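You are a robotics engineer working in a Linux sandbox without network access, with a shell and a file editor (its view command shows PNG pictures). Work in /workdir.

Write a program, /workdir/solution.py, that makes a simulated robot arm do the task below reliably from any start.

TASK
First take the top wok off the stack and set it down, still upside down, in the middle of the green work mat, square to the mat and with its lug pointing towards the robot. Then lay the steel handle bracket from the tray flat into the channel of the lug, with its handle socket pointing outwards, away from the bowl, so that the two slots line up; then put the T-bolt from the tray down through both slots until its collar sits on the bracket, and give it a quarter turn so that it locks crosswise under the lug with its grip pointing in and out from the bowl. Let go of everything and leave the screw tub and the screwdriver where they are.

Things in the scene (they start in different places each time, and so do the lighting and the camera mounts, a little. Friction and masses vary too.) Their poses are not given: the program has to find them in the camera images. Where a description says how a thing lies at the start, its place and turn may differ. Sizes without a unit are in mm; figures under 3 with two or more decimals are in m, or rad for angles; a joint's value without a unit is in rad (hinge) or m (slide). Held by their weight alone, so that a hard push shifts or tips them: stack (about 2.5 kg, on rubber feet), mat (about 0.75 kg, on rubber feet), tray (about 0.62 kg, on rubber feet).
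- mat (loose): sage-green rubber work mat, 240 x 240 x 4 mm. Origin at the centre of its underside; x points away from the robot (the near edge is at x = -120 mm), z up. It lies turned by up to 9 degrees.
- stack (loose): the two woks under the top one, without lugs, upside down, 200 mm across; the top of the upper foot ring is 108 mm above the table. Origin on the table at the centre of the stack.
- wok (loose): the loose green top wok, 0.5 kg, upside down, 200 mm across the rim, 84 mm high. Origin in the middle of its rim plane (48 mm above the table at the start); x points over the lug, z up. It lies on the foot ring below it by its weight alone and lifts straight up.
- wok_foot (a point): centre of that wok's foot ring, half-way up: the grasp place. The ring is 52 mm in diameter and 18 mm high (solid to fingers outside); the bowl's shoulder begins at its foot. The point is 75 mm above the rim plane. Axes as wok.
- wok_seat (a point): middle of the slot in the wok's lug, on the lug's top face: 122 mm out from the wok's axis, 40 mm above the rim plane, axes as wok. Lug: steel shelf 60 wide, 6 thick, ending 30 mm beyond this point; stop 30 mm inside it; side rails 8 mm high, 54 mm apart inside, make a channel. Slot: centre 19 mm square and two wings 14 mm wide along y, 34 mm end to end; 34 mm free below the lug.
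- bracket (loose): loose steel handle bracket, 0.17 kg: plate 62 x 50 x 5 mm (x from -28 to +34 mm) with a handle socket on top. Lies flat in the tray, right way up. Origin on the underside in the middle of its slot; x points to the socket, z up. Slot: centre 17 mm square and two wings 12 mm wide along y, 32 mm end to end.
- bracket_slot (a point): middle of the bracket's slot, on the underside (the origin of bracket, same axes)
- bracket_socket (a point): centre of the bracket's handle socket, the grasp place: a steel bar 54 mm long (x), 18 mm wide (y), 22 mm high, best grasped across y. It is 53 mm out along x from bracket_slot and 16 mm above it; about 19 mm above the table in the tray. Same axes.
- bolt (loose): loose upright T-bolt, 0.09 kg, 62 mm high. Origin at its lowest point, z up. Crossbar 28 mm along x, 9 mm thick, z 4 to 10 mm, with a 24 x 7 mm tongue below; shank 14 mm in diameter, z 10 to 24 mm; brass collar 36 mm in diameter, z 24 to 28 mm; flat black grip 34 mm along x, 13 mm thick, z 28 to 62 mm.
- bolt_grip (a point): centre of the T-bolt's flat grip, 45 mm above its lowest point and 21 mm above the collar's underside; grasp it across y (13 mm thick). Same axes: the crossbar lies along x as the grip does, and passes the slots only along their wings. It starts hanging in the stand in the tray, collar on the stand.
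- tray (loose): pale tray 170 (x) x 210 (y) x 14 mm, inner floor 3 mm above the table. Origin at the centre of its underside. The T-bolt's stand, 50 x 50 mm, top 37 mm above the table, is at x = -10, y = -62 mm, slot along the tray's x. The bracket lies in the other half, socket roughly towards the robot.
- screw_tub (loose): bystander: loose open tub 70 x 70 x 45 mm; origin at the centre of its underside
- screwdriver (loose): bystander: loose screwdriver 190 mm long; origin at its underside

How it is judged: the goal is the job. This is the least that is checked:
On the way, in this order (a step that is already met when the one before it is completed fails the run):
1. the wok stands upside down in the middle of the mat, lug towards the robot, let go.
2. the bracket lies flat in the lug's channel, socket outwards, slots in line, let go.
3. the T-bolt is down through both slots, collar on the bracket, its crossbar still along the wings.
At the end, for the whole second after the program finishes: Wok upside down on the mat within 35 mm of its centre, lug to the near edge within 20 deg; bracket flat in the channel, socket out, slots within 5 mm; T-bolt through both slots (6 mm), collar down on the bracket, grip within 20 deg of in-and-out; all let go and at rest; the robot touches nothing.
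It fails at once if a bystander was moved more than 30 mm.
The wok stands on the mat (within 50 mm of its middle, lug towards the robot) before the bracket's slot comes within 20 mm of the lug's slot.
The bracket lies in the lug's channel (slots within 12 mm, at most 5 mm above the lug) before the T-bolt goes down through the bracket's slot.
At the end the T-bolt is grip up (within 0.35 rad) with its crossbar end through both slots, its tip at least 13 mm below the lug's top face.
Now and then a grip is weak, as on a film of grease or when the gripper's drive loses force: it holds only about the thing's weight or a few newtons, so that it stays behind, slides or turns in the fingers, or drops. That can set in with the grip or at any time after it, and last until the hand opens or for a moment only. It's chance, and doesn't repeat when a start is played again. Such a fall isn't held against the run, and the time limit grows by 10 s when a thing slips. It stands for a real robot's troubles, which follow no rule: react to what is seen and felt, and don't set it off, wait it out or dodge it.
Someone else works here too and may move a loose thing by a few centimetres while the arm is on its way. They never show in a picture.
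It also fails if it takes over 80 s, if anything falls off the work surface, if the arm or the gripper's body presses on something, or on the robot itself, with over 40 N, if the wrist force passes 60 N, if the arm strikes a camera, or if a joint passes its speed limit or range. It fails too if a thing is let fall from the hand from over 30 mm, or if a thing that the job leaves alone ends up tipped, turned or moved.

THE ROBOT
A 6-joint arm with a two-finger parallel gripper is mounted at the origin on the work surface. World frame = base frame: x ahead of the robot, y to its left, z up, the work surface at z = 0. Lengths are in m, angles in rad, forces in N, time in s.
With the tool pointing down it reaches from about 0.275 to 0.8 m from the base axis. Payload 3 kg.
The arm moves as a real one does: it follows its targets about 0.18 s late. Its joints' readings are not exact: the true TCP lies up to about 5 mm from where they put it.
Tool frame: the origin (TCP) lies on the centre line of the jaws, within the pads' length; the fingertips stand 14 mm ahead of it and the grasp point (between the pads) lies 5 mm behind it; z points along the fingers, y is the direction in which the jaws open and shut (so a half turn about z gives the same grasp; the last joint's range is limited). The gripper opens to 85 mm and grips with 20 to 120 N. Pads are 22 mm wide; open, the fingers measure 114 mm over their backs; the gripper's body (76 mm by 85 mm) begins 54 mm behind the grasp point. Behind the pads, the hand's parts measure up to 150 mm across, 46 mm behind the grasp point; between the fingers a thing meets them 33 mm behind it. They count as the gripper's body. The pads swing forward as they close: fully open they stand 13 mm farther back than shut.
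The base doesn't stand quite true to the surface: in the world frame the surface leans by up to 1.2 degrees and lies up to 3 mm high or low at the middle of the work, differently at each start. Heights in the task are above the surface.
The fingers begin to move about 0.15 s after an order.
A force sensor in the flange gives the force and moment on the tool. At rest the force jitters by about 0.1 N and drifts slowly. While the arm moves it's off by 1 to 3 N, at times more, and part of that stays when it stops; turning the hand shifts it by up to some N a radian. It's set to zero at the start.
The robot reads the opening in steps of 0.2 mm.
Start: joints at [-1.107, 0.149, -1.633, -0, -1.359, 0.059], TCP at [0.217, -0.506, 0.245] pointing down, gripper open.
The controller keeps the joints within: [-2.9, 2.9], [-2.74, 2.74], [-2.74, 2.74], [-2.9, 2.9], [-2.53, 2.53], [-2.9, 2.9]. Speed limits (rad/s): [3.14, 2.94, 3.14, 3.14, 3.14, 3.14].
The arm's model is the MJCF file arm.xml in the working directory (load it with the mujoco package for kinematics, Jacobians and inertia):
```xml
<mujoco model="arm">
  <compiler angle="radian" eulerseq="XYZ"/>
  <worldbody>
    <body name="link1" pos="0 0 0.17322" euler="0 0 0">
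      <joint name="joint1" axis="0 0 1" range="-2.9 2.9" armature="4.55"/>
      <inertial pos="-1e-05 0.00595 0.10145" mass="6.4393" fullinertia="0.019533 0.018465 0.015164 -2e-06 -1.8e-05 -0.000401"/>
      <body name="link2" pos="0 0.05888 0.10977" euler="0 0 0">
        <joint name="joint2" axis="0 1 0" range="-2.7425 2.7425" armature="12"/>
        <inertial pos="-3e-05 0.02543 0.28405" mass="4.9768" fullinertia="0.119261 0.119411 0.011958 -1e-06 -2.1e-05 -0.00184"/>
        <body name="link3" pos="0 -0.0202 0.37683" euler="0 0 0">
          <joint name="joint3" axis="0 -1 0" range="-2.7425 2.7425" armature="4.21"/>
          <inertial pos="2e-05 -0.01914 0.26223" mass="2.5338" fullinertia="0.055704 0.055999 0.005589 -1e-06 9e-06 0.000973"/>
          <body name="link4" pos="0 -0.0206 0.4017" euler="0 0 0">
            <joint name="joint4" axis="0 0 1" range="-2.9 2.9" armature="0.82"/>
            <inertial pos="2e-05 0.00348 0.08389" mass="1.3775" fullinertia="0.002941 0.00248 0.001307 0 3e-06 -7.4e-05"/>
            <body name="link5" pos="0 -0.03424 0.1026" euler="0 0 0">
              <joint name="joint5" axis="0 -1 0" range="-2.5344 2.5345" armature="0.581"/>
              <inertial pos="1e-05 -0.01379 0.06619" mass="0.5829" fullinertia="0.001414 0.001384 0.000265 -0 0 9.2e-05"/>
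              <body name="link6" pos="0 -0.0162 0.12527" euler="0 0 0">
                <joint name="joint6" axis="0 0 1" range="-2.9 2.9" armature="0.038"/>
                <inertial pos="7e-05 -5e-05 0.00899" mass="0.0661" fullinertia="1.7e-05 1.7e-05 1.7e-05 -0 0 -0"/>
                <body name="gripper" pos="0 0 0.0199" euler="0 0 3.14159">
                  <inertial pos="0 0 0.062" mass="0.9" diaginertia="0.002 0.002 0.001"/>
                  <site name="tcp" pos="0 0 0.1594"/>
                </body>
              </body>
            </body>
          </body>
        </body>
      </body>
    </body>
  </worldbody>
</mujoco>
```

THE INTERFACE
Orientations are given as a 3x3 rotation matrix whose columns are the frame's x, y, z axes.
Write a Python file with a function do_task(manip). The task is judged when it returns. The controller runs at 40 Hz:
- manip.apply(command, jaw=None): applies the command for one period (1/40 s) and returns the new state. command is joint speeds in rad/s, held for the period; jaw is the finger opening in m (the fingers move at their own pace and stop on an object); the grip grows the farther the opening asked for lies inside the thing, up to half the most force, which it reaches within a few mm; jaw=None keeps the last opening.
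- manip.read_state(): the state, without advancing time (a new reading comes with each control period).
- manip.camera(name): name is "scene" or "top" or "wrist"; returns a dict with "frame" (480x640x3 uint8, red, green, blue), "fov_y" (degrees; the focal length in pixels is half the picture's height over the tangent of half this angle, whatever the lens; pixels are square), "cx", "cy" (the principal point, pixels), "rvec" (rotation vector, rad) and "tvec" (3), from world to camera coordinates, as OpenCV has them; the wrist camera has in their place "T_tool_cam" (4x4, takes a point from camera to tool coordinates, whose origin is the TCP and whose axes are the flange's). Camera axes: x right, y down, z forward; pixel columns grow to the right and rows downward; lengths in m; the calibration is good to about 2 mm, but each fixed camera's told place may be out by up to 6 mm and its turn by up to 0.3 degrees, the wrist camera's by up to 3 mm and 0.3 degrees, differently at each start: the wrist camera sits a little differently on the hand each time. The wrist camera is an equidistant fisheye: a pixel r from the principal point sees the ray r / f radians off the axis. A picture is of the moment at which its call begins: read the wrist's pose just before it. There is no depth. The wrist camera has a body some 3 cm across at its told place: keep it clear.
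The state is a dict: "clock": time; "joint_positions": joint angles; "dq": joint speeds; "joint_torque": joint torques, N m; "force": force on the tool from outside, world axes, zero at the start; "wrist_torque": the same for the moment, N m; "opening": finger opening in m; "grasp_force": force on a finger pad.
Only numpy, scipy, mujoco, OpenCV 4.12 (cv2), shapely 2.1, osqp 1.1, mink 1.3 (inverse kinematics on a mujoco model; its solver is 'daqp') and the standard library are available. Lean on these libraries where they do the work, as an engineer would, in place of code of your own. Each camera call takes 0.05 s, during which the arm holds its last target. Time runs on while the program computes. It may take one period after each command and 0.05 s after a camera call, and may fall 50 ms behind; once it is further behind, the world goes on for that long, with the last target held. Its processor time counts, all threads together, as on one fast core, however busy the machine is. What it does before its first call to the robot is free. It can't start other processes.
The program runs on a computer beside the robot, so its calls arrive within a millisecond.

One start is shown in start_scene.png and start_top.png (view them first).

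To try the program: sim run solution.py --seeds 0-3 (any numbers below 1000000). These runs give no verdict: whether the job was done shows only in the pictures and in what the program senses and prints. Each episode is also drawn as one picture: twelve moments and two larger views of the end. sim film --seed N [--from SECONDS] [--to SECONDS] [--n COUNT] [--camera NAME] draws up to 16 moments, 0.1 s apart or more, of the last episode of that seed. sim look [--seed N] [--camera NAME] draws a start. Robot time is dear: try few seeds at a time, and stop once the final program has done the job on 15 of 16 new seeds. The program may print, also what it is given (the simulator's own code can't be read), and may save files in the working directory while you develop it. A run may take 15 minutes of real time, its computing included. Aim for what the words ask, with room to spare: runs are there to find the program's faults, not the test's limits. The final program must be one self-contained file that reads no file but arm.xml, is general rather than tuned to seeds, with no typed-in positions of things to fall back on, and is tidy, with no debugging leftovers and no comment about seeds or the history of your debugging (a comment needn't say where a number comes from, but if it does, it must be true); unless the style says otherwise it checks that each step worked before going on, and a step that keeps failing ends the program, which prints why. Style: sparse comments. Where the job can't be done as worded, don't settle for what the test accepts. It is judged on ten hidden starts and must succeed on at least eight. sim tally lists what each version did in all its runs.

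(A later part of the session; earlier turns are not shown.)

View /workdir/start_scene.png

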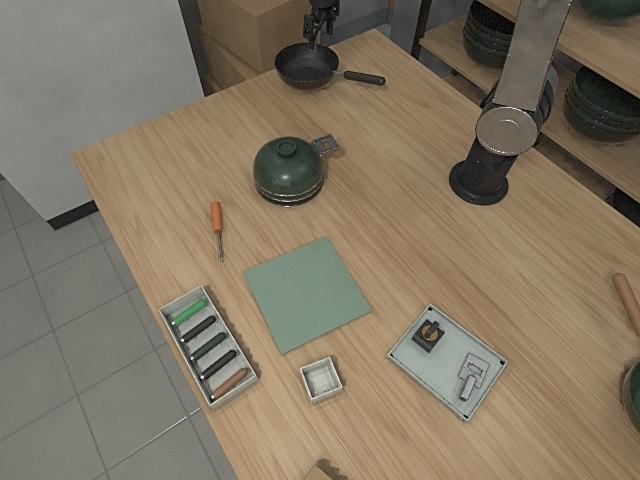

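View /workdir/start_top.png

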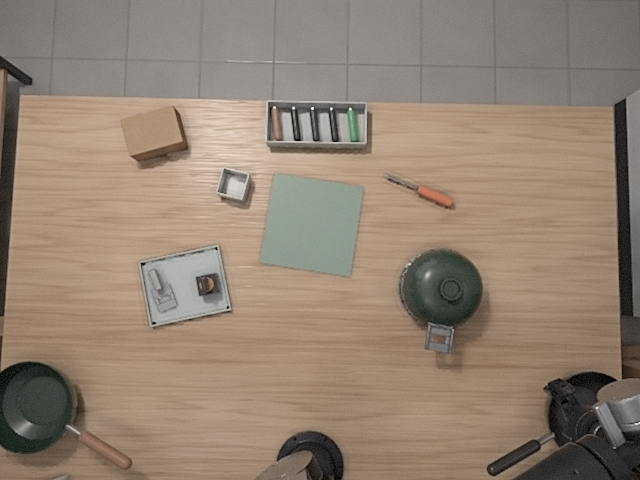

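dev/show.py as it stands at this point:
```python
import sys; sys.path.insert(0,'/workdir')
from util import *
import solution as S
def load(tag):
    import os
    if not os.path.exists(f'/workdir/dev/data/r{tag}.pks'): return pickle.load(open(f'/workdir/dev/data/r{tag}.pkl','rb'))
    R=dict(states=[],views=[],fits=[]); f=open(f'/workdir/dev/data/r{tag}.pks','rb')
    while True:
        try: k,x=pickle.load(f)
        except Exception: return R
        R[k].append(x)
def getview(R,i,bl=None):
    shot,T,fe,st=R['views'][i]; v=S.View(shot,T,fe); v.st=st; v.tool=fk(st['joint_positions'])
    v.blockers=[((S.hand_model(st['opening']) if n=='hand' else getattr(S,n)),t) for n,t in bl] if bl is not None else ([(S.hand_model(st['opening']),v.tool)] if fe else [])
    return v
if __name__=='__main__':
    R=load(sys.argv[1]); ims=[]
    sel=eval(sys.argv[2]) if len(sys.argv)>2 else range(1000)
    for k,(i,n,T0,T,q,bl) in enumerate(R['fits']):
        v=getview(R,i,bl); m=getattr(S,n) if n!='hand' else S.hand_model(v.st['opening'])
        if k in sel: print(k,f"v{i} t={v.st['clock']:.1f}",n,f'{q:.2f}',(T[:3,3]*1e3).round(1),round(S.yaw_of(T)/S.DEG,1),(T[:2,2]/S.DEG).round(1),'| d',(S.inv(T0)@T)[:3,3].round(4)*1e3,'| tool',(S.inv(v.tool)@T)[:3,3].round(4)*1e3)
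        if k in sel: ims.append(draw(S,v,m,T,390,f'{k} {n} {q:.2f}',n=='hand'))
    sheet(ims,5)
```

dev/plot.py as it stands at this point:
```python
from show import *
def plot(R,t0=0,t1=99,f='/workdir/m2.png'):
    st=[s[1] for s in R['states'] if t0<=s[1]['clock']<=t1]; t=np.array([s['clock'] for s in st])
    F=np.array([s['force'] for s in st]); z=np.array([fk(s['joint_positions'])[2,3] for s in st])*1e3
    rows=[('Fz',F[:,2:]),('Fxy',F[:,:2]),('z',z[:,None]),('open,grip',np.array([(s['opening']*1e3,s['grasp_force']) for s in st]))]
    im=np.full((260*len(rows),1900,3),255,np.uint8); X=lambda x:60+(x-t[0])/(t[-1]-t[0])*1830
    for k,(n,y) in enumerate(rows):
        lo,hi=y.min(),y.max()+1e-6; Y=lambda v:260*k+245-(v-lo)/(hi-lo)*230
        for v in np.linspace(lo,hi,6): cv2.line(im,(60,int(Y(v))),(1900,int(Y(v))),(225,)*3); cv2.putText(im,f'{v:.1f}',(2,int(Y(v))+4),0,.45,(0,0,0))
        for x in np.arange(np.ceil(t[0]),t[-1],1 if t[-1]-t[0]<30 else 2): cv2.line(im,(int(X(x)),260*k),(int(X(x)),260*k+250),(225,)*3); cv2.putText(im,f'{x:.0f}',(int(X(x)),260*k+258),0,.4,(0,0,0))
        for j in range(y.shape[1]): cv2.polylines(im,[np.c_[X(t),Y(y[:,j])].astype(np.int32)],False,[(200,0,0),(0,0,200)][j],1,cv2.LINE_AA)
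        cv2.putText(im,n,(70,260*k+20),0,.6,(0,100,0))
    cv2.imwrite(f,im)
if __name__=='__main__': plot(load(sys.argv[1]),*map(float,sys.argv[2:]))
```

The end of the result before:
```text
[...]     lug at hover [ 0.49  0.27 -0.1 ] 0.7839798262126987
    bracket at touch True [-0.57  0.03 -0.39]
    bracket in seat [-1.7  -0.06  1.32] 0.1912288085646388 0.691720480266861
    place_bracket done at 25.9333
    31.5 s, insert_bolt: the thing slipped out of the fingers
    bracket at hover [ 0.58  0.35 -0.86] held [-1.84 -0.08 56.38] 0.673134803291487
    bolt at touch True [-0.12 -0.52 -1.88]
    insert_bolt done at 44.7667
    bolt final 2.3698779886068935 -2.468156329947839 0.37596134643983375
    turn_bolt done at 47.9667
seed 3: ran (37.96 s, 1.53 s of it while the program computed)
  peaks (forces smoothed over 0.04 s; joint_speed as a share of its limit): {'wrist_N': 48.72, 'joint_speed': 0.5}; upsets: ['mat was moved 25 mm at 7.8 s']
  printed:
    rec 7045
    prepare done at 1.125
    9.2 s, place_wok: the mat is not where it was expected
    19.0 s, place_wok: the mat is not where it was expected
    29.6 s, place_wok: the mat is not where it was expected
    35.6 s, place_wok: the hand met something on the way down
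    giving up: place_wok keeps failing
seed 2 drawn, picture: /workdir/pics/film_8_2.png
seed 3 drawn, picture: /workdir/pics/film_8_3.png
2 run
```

```bash
cd /workdir/dev; python show.py 7045 "range(3,23)"; python plot.py 7045 3 38
```

View /workdir/m.png

View /workdir/m2.png

```text
3 v1 t=1.1 hand 0.94 [ 216.  -504.5  246.7] -66.8 [-0.   0.1] | d [-1.   0.2 -2. ] | tool [-1.   0.2 -2. ]
4 v2 t=2.6 LUG 0.68 [ 397.1 -391.5   79.6] -177.2 [ 0.9 -0.2] | d [ -0.1  -2.  -14.8] | tool [ 65.5  80.7 135.7]
5 v2 t=2.6 LUG 0.80 [ 395.7 -391.6   77.6] -177.4 [-0.3 -0.2] | d [  1.2  -2.  -16.8] | tool [ 65.4  82.1 137.8]
6 v2 t=2.6 WOK 0.81 [ 518.3 -385.6   39.9] -177.3 [-1.  -0.4] | d [-0.6 -0.2  1.7] | tool [ 67.4 -40.6 175.5]
7 v3 t=3.9 LUG 0.94 [ 396.2 -391.5   78.7] -177.3 [-0.8 -0.5] | d [-0.4 -0.   0.8] | tool [  0.6 123.1  73. ]
8 v3 t=3.9 WOK 0.89 [ 518.3 -384.9   39.8] -177.2 [-0.7 -0.7] | d [ 0.3 -0.5 -0.6] | tool [ -0.3   1.  112.1]
9 v4 t=6.2 WOK 0.85 [ 519.6 -385.3   52.3] -177.0 [-1.  -0.5] | d [-1.6 -0.1  2.6] | tool [-0.4 -1.3 82.5]
10 v5 t=9.2 WOK 0.83 [647.1  49.3  31. ] -173.2 [-1.  -0.7] | d [-0.1  0.2  0.3] | tool [-0.2 -1.4 82.1]
11 v5 t=9.2 MAT 0.47 [648.5  62.9 -17. ] 6.3 [ 0.1 -0.2] | d [ 4.7 13.5 -8.9] | tool [-13.5  -4.4 130.1]
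12 v5 t=9.2 MAT 0.47 [646.3  63.5 -12.3] 6.3 [-0.2 -0.1] | d [ 2.6 14.3 -4.2] | tool [-14.3  -2.3 125.4]
13 v6 t=12.8 LUG 0.80 [522.5  33.3  24. ] -173.8 [ 8.3 -3. ] | d [ 2.7  1.3 -9.8] | tool [ 69.3  77.1 247.9]
14 v6 t=12.8 WOK 0.66 [640.2  48.1 -23.8] -173.3 [ 5.  -0.7] | d [-2.1  0.   9.1] | tool [ 68.4 -41.4 296. ]
15 v7 t=14.3 LUG 0.84 [522.5  35.7  35.1] -173.6 [ 1.8 -1.4] | d [ 0.9 -2.4  8.4] | tool [ -1.1 119.3  53. ]
16 v7 t=14.3 WOK 0.65 [642.9  49.9  -7.1] -173.9 [ 1.3 -1.7] | d [-0.4  0.5  1.4] | tool [-1.2 -1.8 95.5]
17 v8 t=15.1 LUG 0.91 [525.   34.9  38.6] -173.6 [-0.1 -1.2] | d [-2.3  1.   3.6] | tool [  1.1 118.5  63.4]
18 v8 t=15.1 WOK 0.84 [647.4  49.1   1.4] -173.4 [-0.7 -0.5] | d [-1.1  0.3  2.3] | tool [ -0.2  -4.8 100.6]
19 v9 t=15.5 LUG 0.88 [526.   34.6  39.9] -173.4 [-0.8 -0.5] | d [-0.2  0.1  0.2] | tool [  0.7 122.9  71.9]
20 v9 t=15.5 WOK 0.85 [647.5  49.2   1.5] -173.4 [-0.8 -0.6] | d [ 0.2 -0.2 -0.2] | tool [ -0.1   0.7 110.7]
21 v10 t=17.9 WOK 0.84 [649.2  49.4  14.4] -173.3 [-1.  -0.4] | d [-1.6  0.   2.7] | tool [-0.1 -1.2 82.4]
22 v11 t=19.0 WOK 0.84 [647.8  49.2  30.5] -173.2 [-1.  -0.4] | d [-0.  0.  0.] | tool [-0.1 -1.2 82.3]
```

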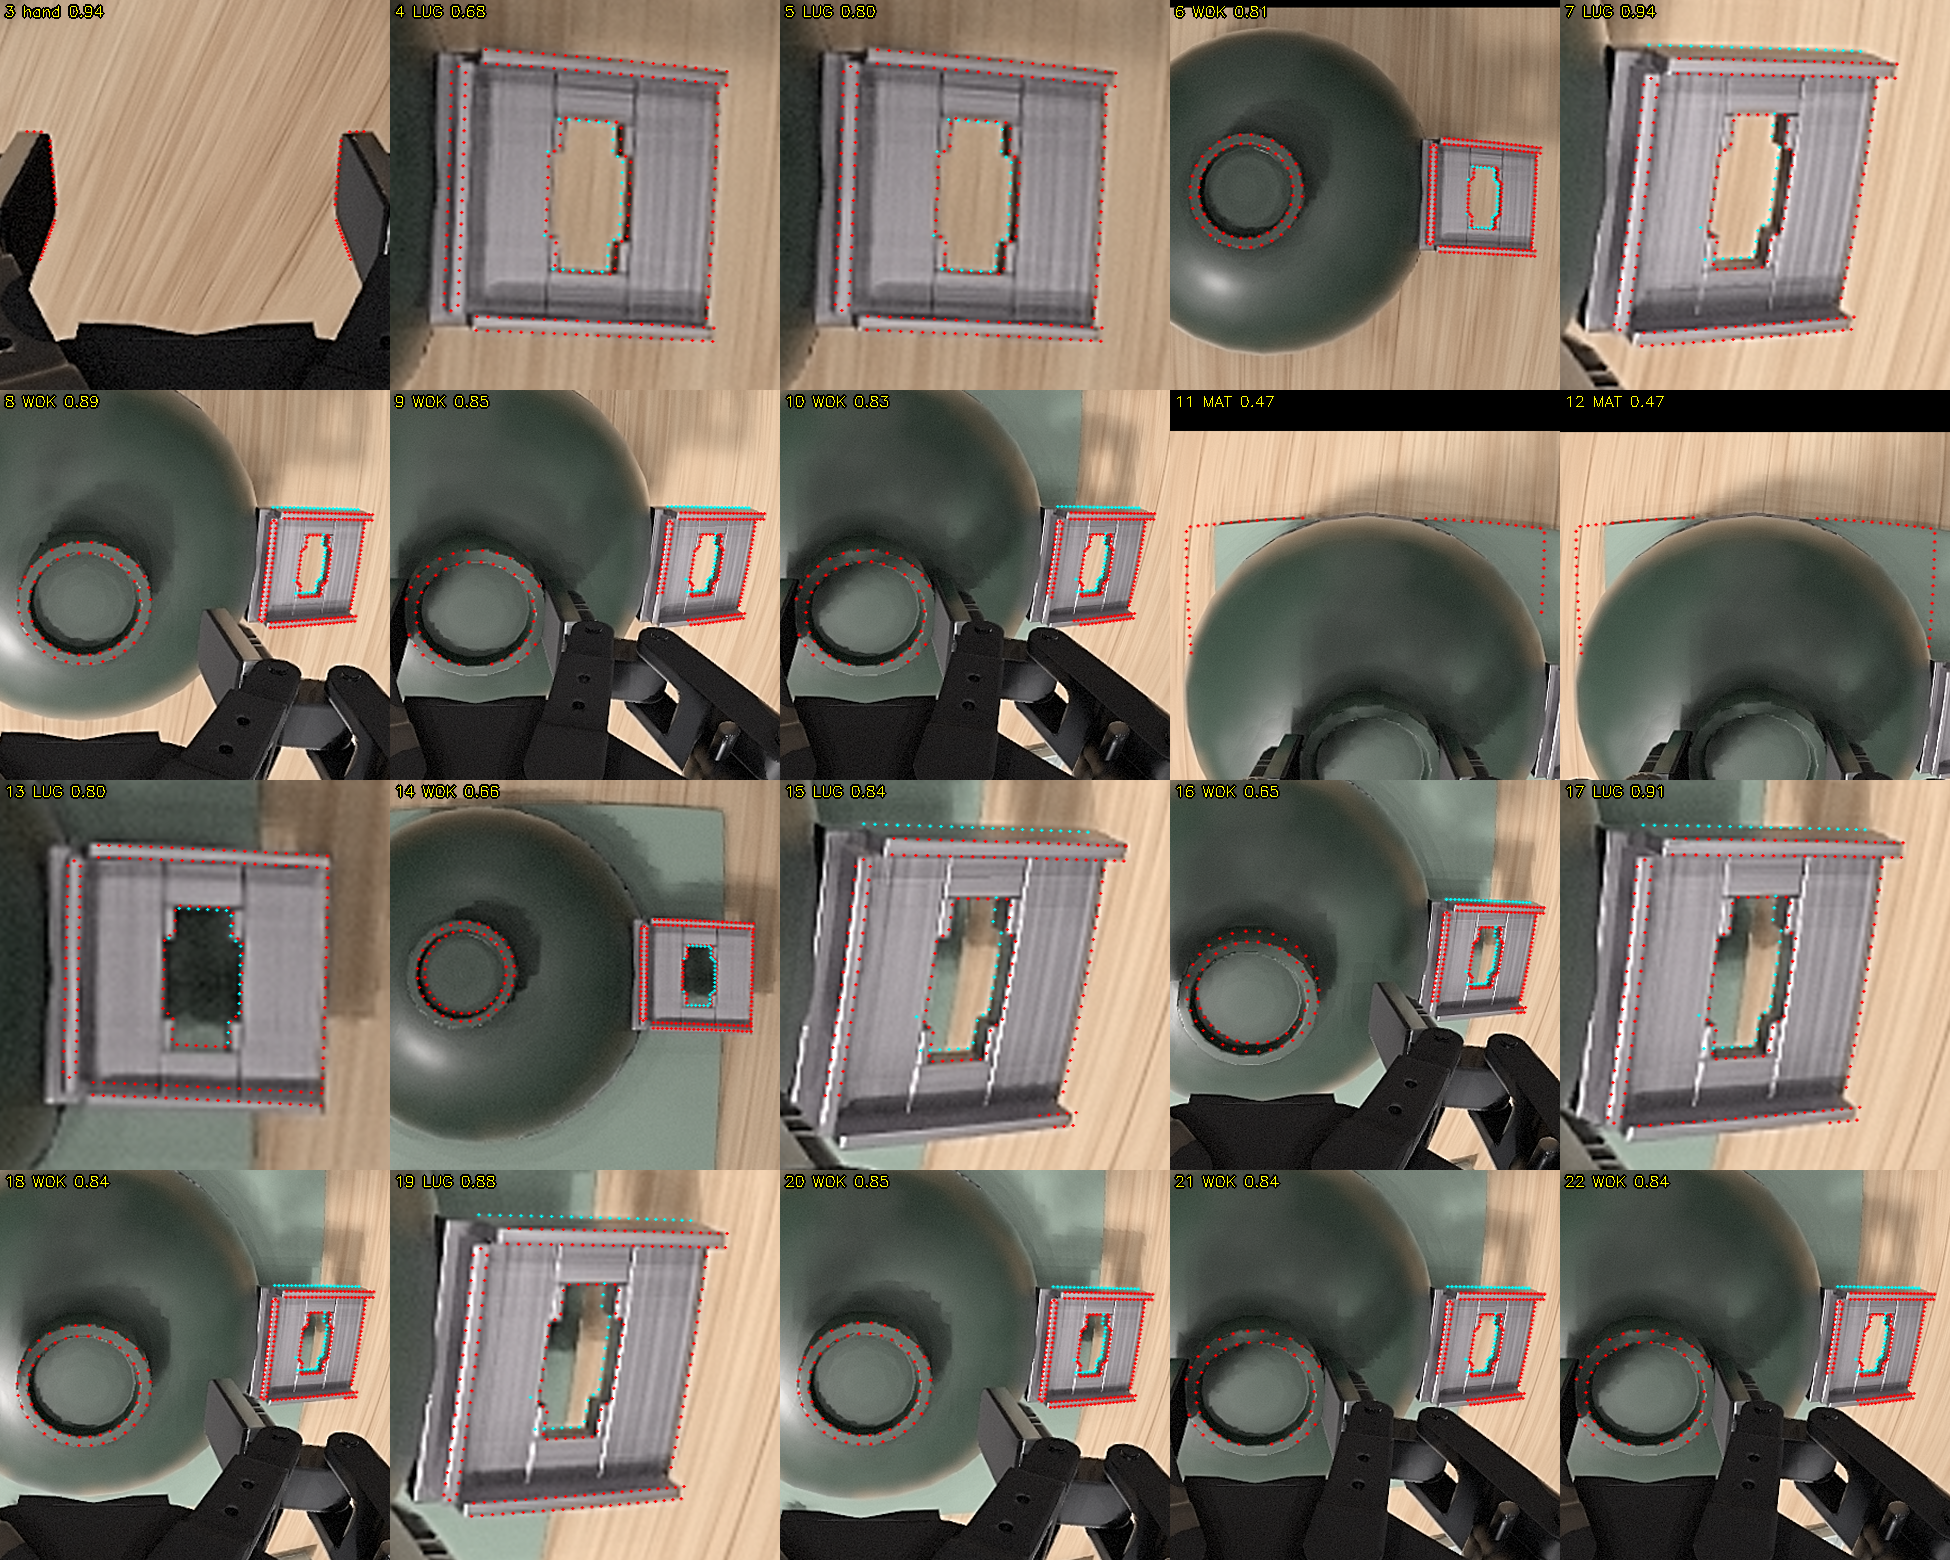

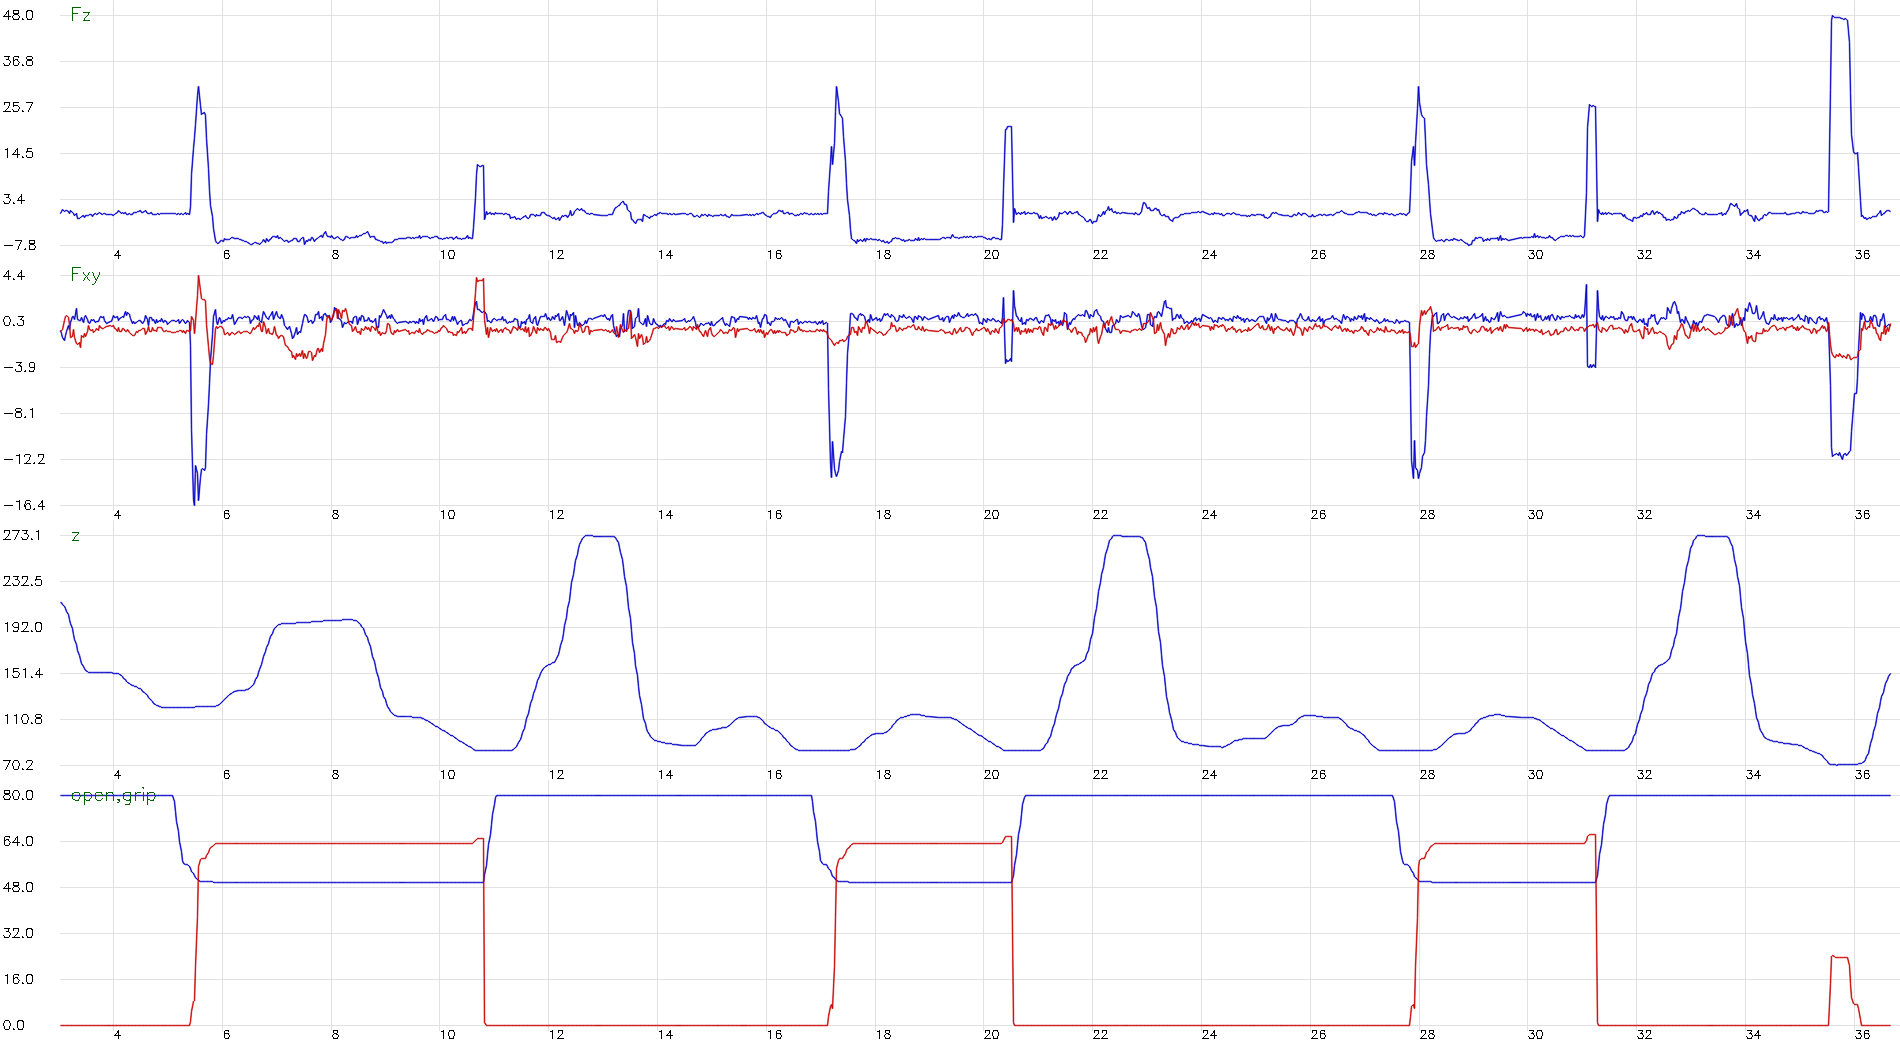

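```bash
cd /workdir/dev; python show.py 0659 "range(14,60)"; python plot.py 0659 20 48
```

View /workdir/m.png

View /workdir/m2.png

```text
14 v4 t=7.1 WOK 0.47 [562.5 300.8  55.4] 154.2 [-1.2 -4.9] | d [1.7 4.2 0.9] | tool [-4.2  1.6 88.1]
15 v4 t=7.1 WOK 0.50 [557.9 290.2  52.1] 154.7 [3.3 4.8] | d [ 1.3 -1.8  1.3] | tool [ 7.4  1.2 91.3]
16 v4 t=7.1 WOK 0.54 [559.6 299.5  51.4] 155.1 [ 1.8 -0.6] | d [ 3.7 -2.2  0.9] | tool [-1.8  3.6 92.1]
17 v4 t=7.1 WOK 0.41 [562.8 304.4  52.9] 154.9 [-1.4 -6.4] | d [3.  0.6 2.1] | tool [-7.6  2.8 90.6]
18 v4 t=7.1 WOK 0.45 [561.6 291.5  49.9] 154.7 [0.9 4.7] | d [-1.4 -4.4  3.4] | tool [ 4.6 -1.6 93.6]
19 v4 t=7.1 WOK 0.53 [564.  299.   46.8] 154.8 [-0.2  0.5] | d [-0.4 -3.6  0.3] | tool [-3.2 -0.5 96.7]
20 v4 t=7.1 WOK 0.44 [566.4 304.6  45.8] 154.5 [-1.6 -2.8] | d [-0.2 -0.7 -1.1] | tool [-9.3 -0.3 97.6]
21 v5 t=10.4 WOK 0.90 [575.1 -78.9  40. ] 176.9 [ 0.9 -0.6] | d [ 0.   0.2 -0.1] | tool [ 0.2  1.3 82.1]
22 v5 t=10.4 MAT 0.84 [584.3 -86.9  -4.6] -3.2 [ 0.  -0.5] | d [ 8.8 -7.4 -5.5] | tool [  7.7  -8.3 126.7]
23 v6 t=13.2 LUG 0.81 [462.4 -79.8  40.4] 176.8 [ 0.7 -0.4] | d [ 0.5 -0.3 -0.3] | tool [  0.3 124.3 100.7]
24 v6 t=13.2 WOK 0.80 [583.9 -86.3  -0.8] 176.8 [ 0.6 -0.6] | d [-0.2 -0.1  0.5] | tool [ -0.9   3.4 144.1]
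25 v6 t=13.2 MAT 0.81 [584.5 -86.9  -4.2] -3.3 [ 0.2 -0.8] | d [ 0.2 -0.   0.4] | tool [ -0.3   2.8 147.6]
26 v7 t=14.9 BRACKET 0.68 [ 471.4 -368.4   -4. ] 161.0 [-0.5 -0.1] | d [17.9 16.1 -9.8] | tool [ 85.7 -16.6 181.4]
27 v8 t=16.2 BRACKET 0.76 [ 471.9 -367.6   -6.7] 161.1 [-0.5 -0.6] | d [-0.2 -0.9 -2.7] | tool [ 40.8  -0.5 107.7]
28 v9 t=19.1 BRACKET 0.85 [ 472.  -367.6    9.7] 161.0 [ 1.  -0.4] | d [0.8 0.7 3.9] | tool [39.4  0.  23.4]
29 v10 t=21.2 BRACKET 0.80 [ 439.2 -144.7   89.5] 176.6 [ 1.5 -0.2] | d [ 0.1 -0.   0. ] | tool [39.3 -0.  23.3]
30 v10 t=21.2 LUG 0.88 [464.3 -80.5  40.5] 176.6 [-0.1 -0.3] | d [-1.8  0.5 -0.2] | tool [ 60.8 -65.6  72.4]
31 v11 t=22.6 BRACKET 0.81 [464.5 -80.4  59.8] 176.6 [-0.8 -0.5] | d [-0.2 -0.1  0.2] | tool [39.5 -0.1 23.2]
32 v11 t=22.6 LUG 0.78 [463.8 -80.7  40.4] 176.5 [-0.  -0.2] | d [ 0.5  0.3 -0.1] | tool [38.3  0.2 42.5]
33 v12 t=25.5 BRACKET 0.86 [465.3 -80.6  41.4] 176.5 [-0.2 -0.7] | d [-1.   0.1  1. ] | tool [39.3 -0.8 67.2]
34 v12 t=25.5 LUG 0.80 [463.6 -80.6  40.1] 176.7 [-0.1 -0.3] | d [ 0.7  0.1 -0.4] | tool [37.6 -0.7 68.5]
35 v13 t=27.4 HANGING_BOLT 0.86 [ 386.  -431.6    3.8] -35.3 [-0.9  0.2] | d [ -3.4  -3.5 -12. ] | tool [ 46.2   4.9 128.4]
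36 v13 t=27.4 BOLT 0.84 [ 386.  -431.3    2.8] -34.8 [-1.3 -0. ] | d [-0.2  0.3 -0.9] | tool [ 46.    4.7 129.4]
37 v14 t=28.4 HANGING_BOLT 0.81 [ 385.6 -430.8    3.1] -35.5 [ 0.3 -0.7] | d [-0.8  0.4 -0.7] | tool [-0.6 -1.8 90.3]
38 v15 t=33.6 HANGING_BOLT 0.65 [ 385.2 -432.2    3.4] -35.4 [-1.  -0.6] | d [ -3.7  -4.5 -12.4] | tool [ 45.6   5.4 128.5]
39 v15 t=33.6 HANGING_BOLT 0.66 [ 385.2 -432.2    3.3] -35.4 [-1.  -0.6] | d [ -3.7  -4.5 -12.5] | tool [ 45.5   5.4 128.7]
40 v15 t=33.6 BOLT 0.85 [ 384.4 -432.3    3.6] -34.9 [-0.3 -0.6] | d [-0.6 -0.5  0.3] | tool [ 45.    6.  128.4]
41 v16 t=34.8 HANGING_BOLT 0.61 [ 385.6 -432.3    5.1] -35.3 [-0.5 -0.9] | d [0.4 0.2 1.8] | tool [ 0.5 -1.6 87.6]
42 v16 t=34.8 HANGING_BOLT 0.61 [ 385.4 -431.9    4.1] -35.5 [-0.4 -1.1] | d [0.  0.4 0.8] | tool [ 0.1 -1.8 88.6]
43 v17 t=38.3 BOLT 0.61 [ 384.3 -431.1   34.2] -35.5 [ 1.  -0.7] | d [-1.6  0.1  0.7] | tool [-1.9 -0.1 56.9]
44 v17 t=38.3 BOLT 0.59 [ 384.1 -431.1   33.9] -35.5 [ 1.  -0.7] | d [-1.8  0.   0.4] | tool [-2.1 -0.  57.3]
45 v17 t=38.3 BOLT 0.56 [ 383.5 -430.6   31.1] -35.5 [ 0.8 -0.5] | d [-2.6  0.1  0.6] | tool [-2.9 -0.1 60. ]
46 v17 t=38.3 BOLT 0.47 [ 382.9 -430.    28.1] -35.5 [ 1.5 -1.1] | d [-3.4  0.2  0.6] | tool [-3.7 -0.2 63. ]
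47 v17 t=38.3 BOLT 0.25 [ 384.8 -432.1   24.7] -35.5 [ 0.2 -0.1] | d [-0.6 -0.4  0.2] | tool [-0.9  0.4 66.4]
48 v17 t=38.3 BOLT 0.33 [ 383.3 -430.3   22.3] -35.5 [ 0. -0.] | d [-2.9  0.2  0.8] | tool [-3.2 -0.2 68.8]
49 v17 t=38.3 BOLT 0.24 [ 383.6 -430.9   19. ] -35.5 [-0.  0.] | d [-2.3 -0.1  0.6] | tool [-2.6  0.1 72.1]
50 v17 t=38.3 BOLT 0.30 [ 385.5 -432.4   14.9] -35.5 [-0.8  0.6] | d [ 0.1 -0.3 -0.6] | tool [-0.2  0.3 76.2]
51 v18 t=40.4 BOLT 0.64 [ 461.6 -154.3   73.4] 86.3 [0.1 1.6] | d [-0.6 -0.   0.5] | tool [-2.5 -0.1 56.4]
52 v18 t=40.4 BRACKET 0.85 [465.1 -79.   41.4] 176.6 [-0.4 -1. ] | d [ 0.3 -1.7 -0.1] | tool [72.9 -1.5 88.4]
53 v19 t=41.8 BOLT 0.69 [465.4 -78.5  60.3] 86.6 [-0.   0.7] | d [ 0.7 -0.   0. ] | tool [-1.8 -0.1 56.4]
54 v19 t=41.8 BRACKET 0.69 [464.5 -79.3  40.5] 176.3 [-0.7 -0.9] | d [ 0.6  0.4 -0.9] | tool [-2.7 -1.  76.2]
55 v20 t=48.0 BOLT 0.73 [464.1 -78.1  19.5] -3.9 [ 0.8 -0.5] | d [0.3 0.1 0.3] | tool [ -3.9  -1.1 101.8]
56 v20 t=48.0 BRACKET 0.84 [465.2 -80.3  40.9] 176.5 [-0.6 -0.9] | d [-0.8  1.   0.4] | tool [-2.6  1.1 80.4]
```

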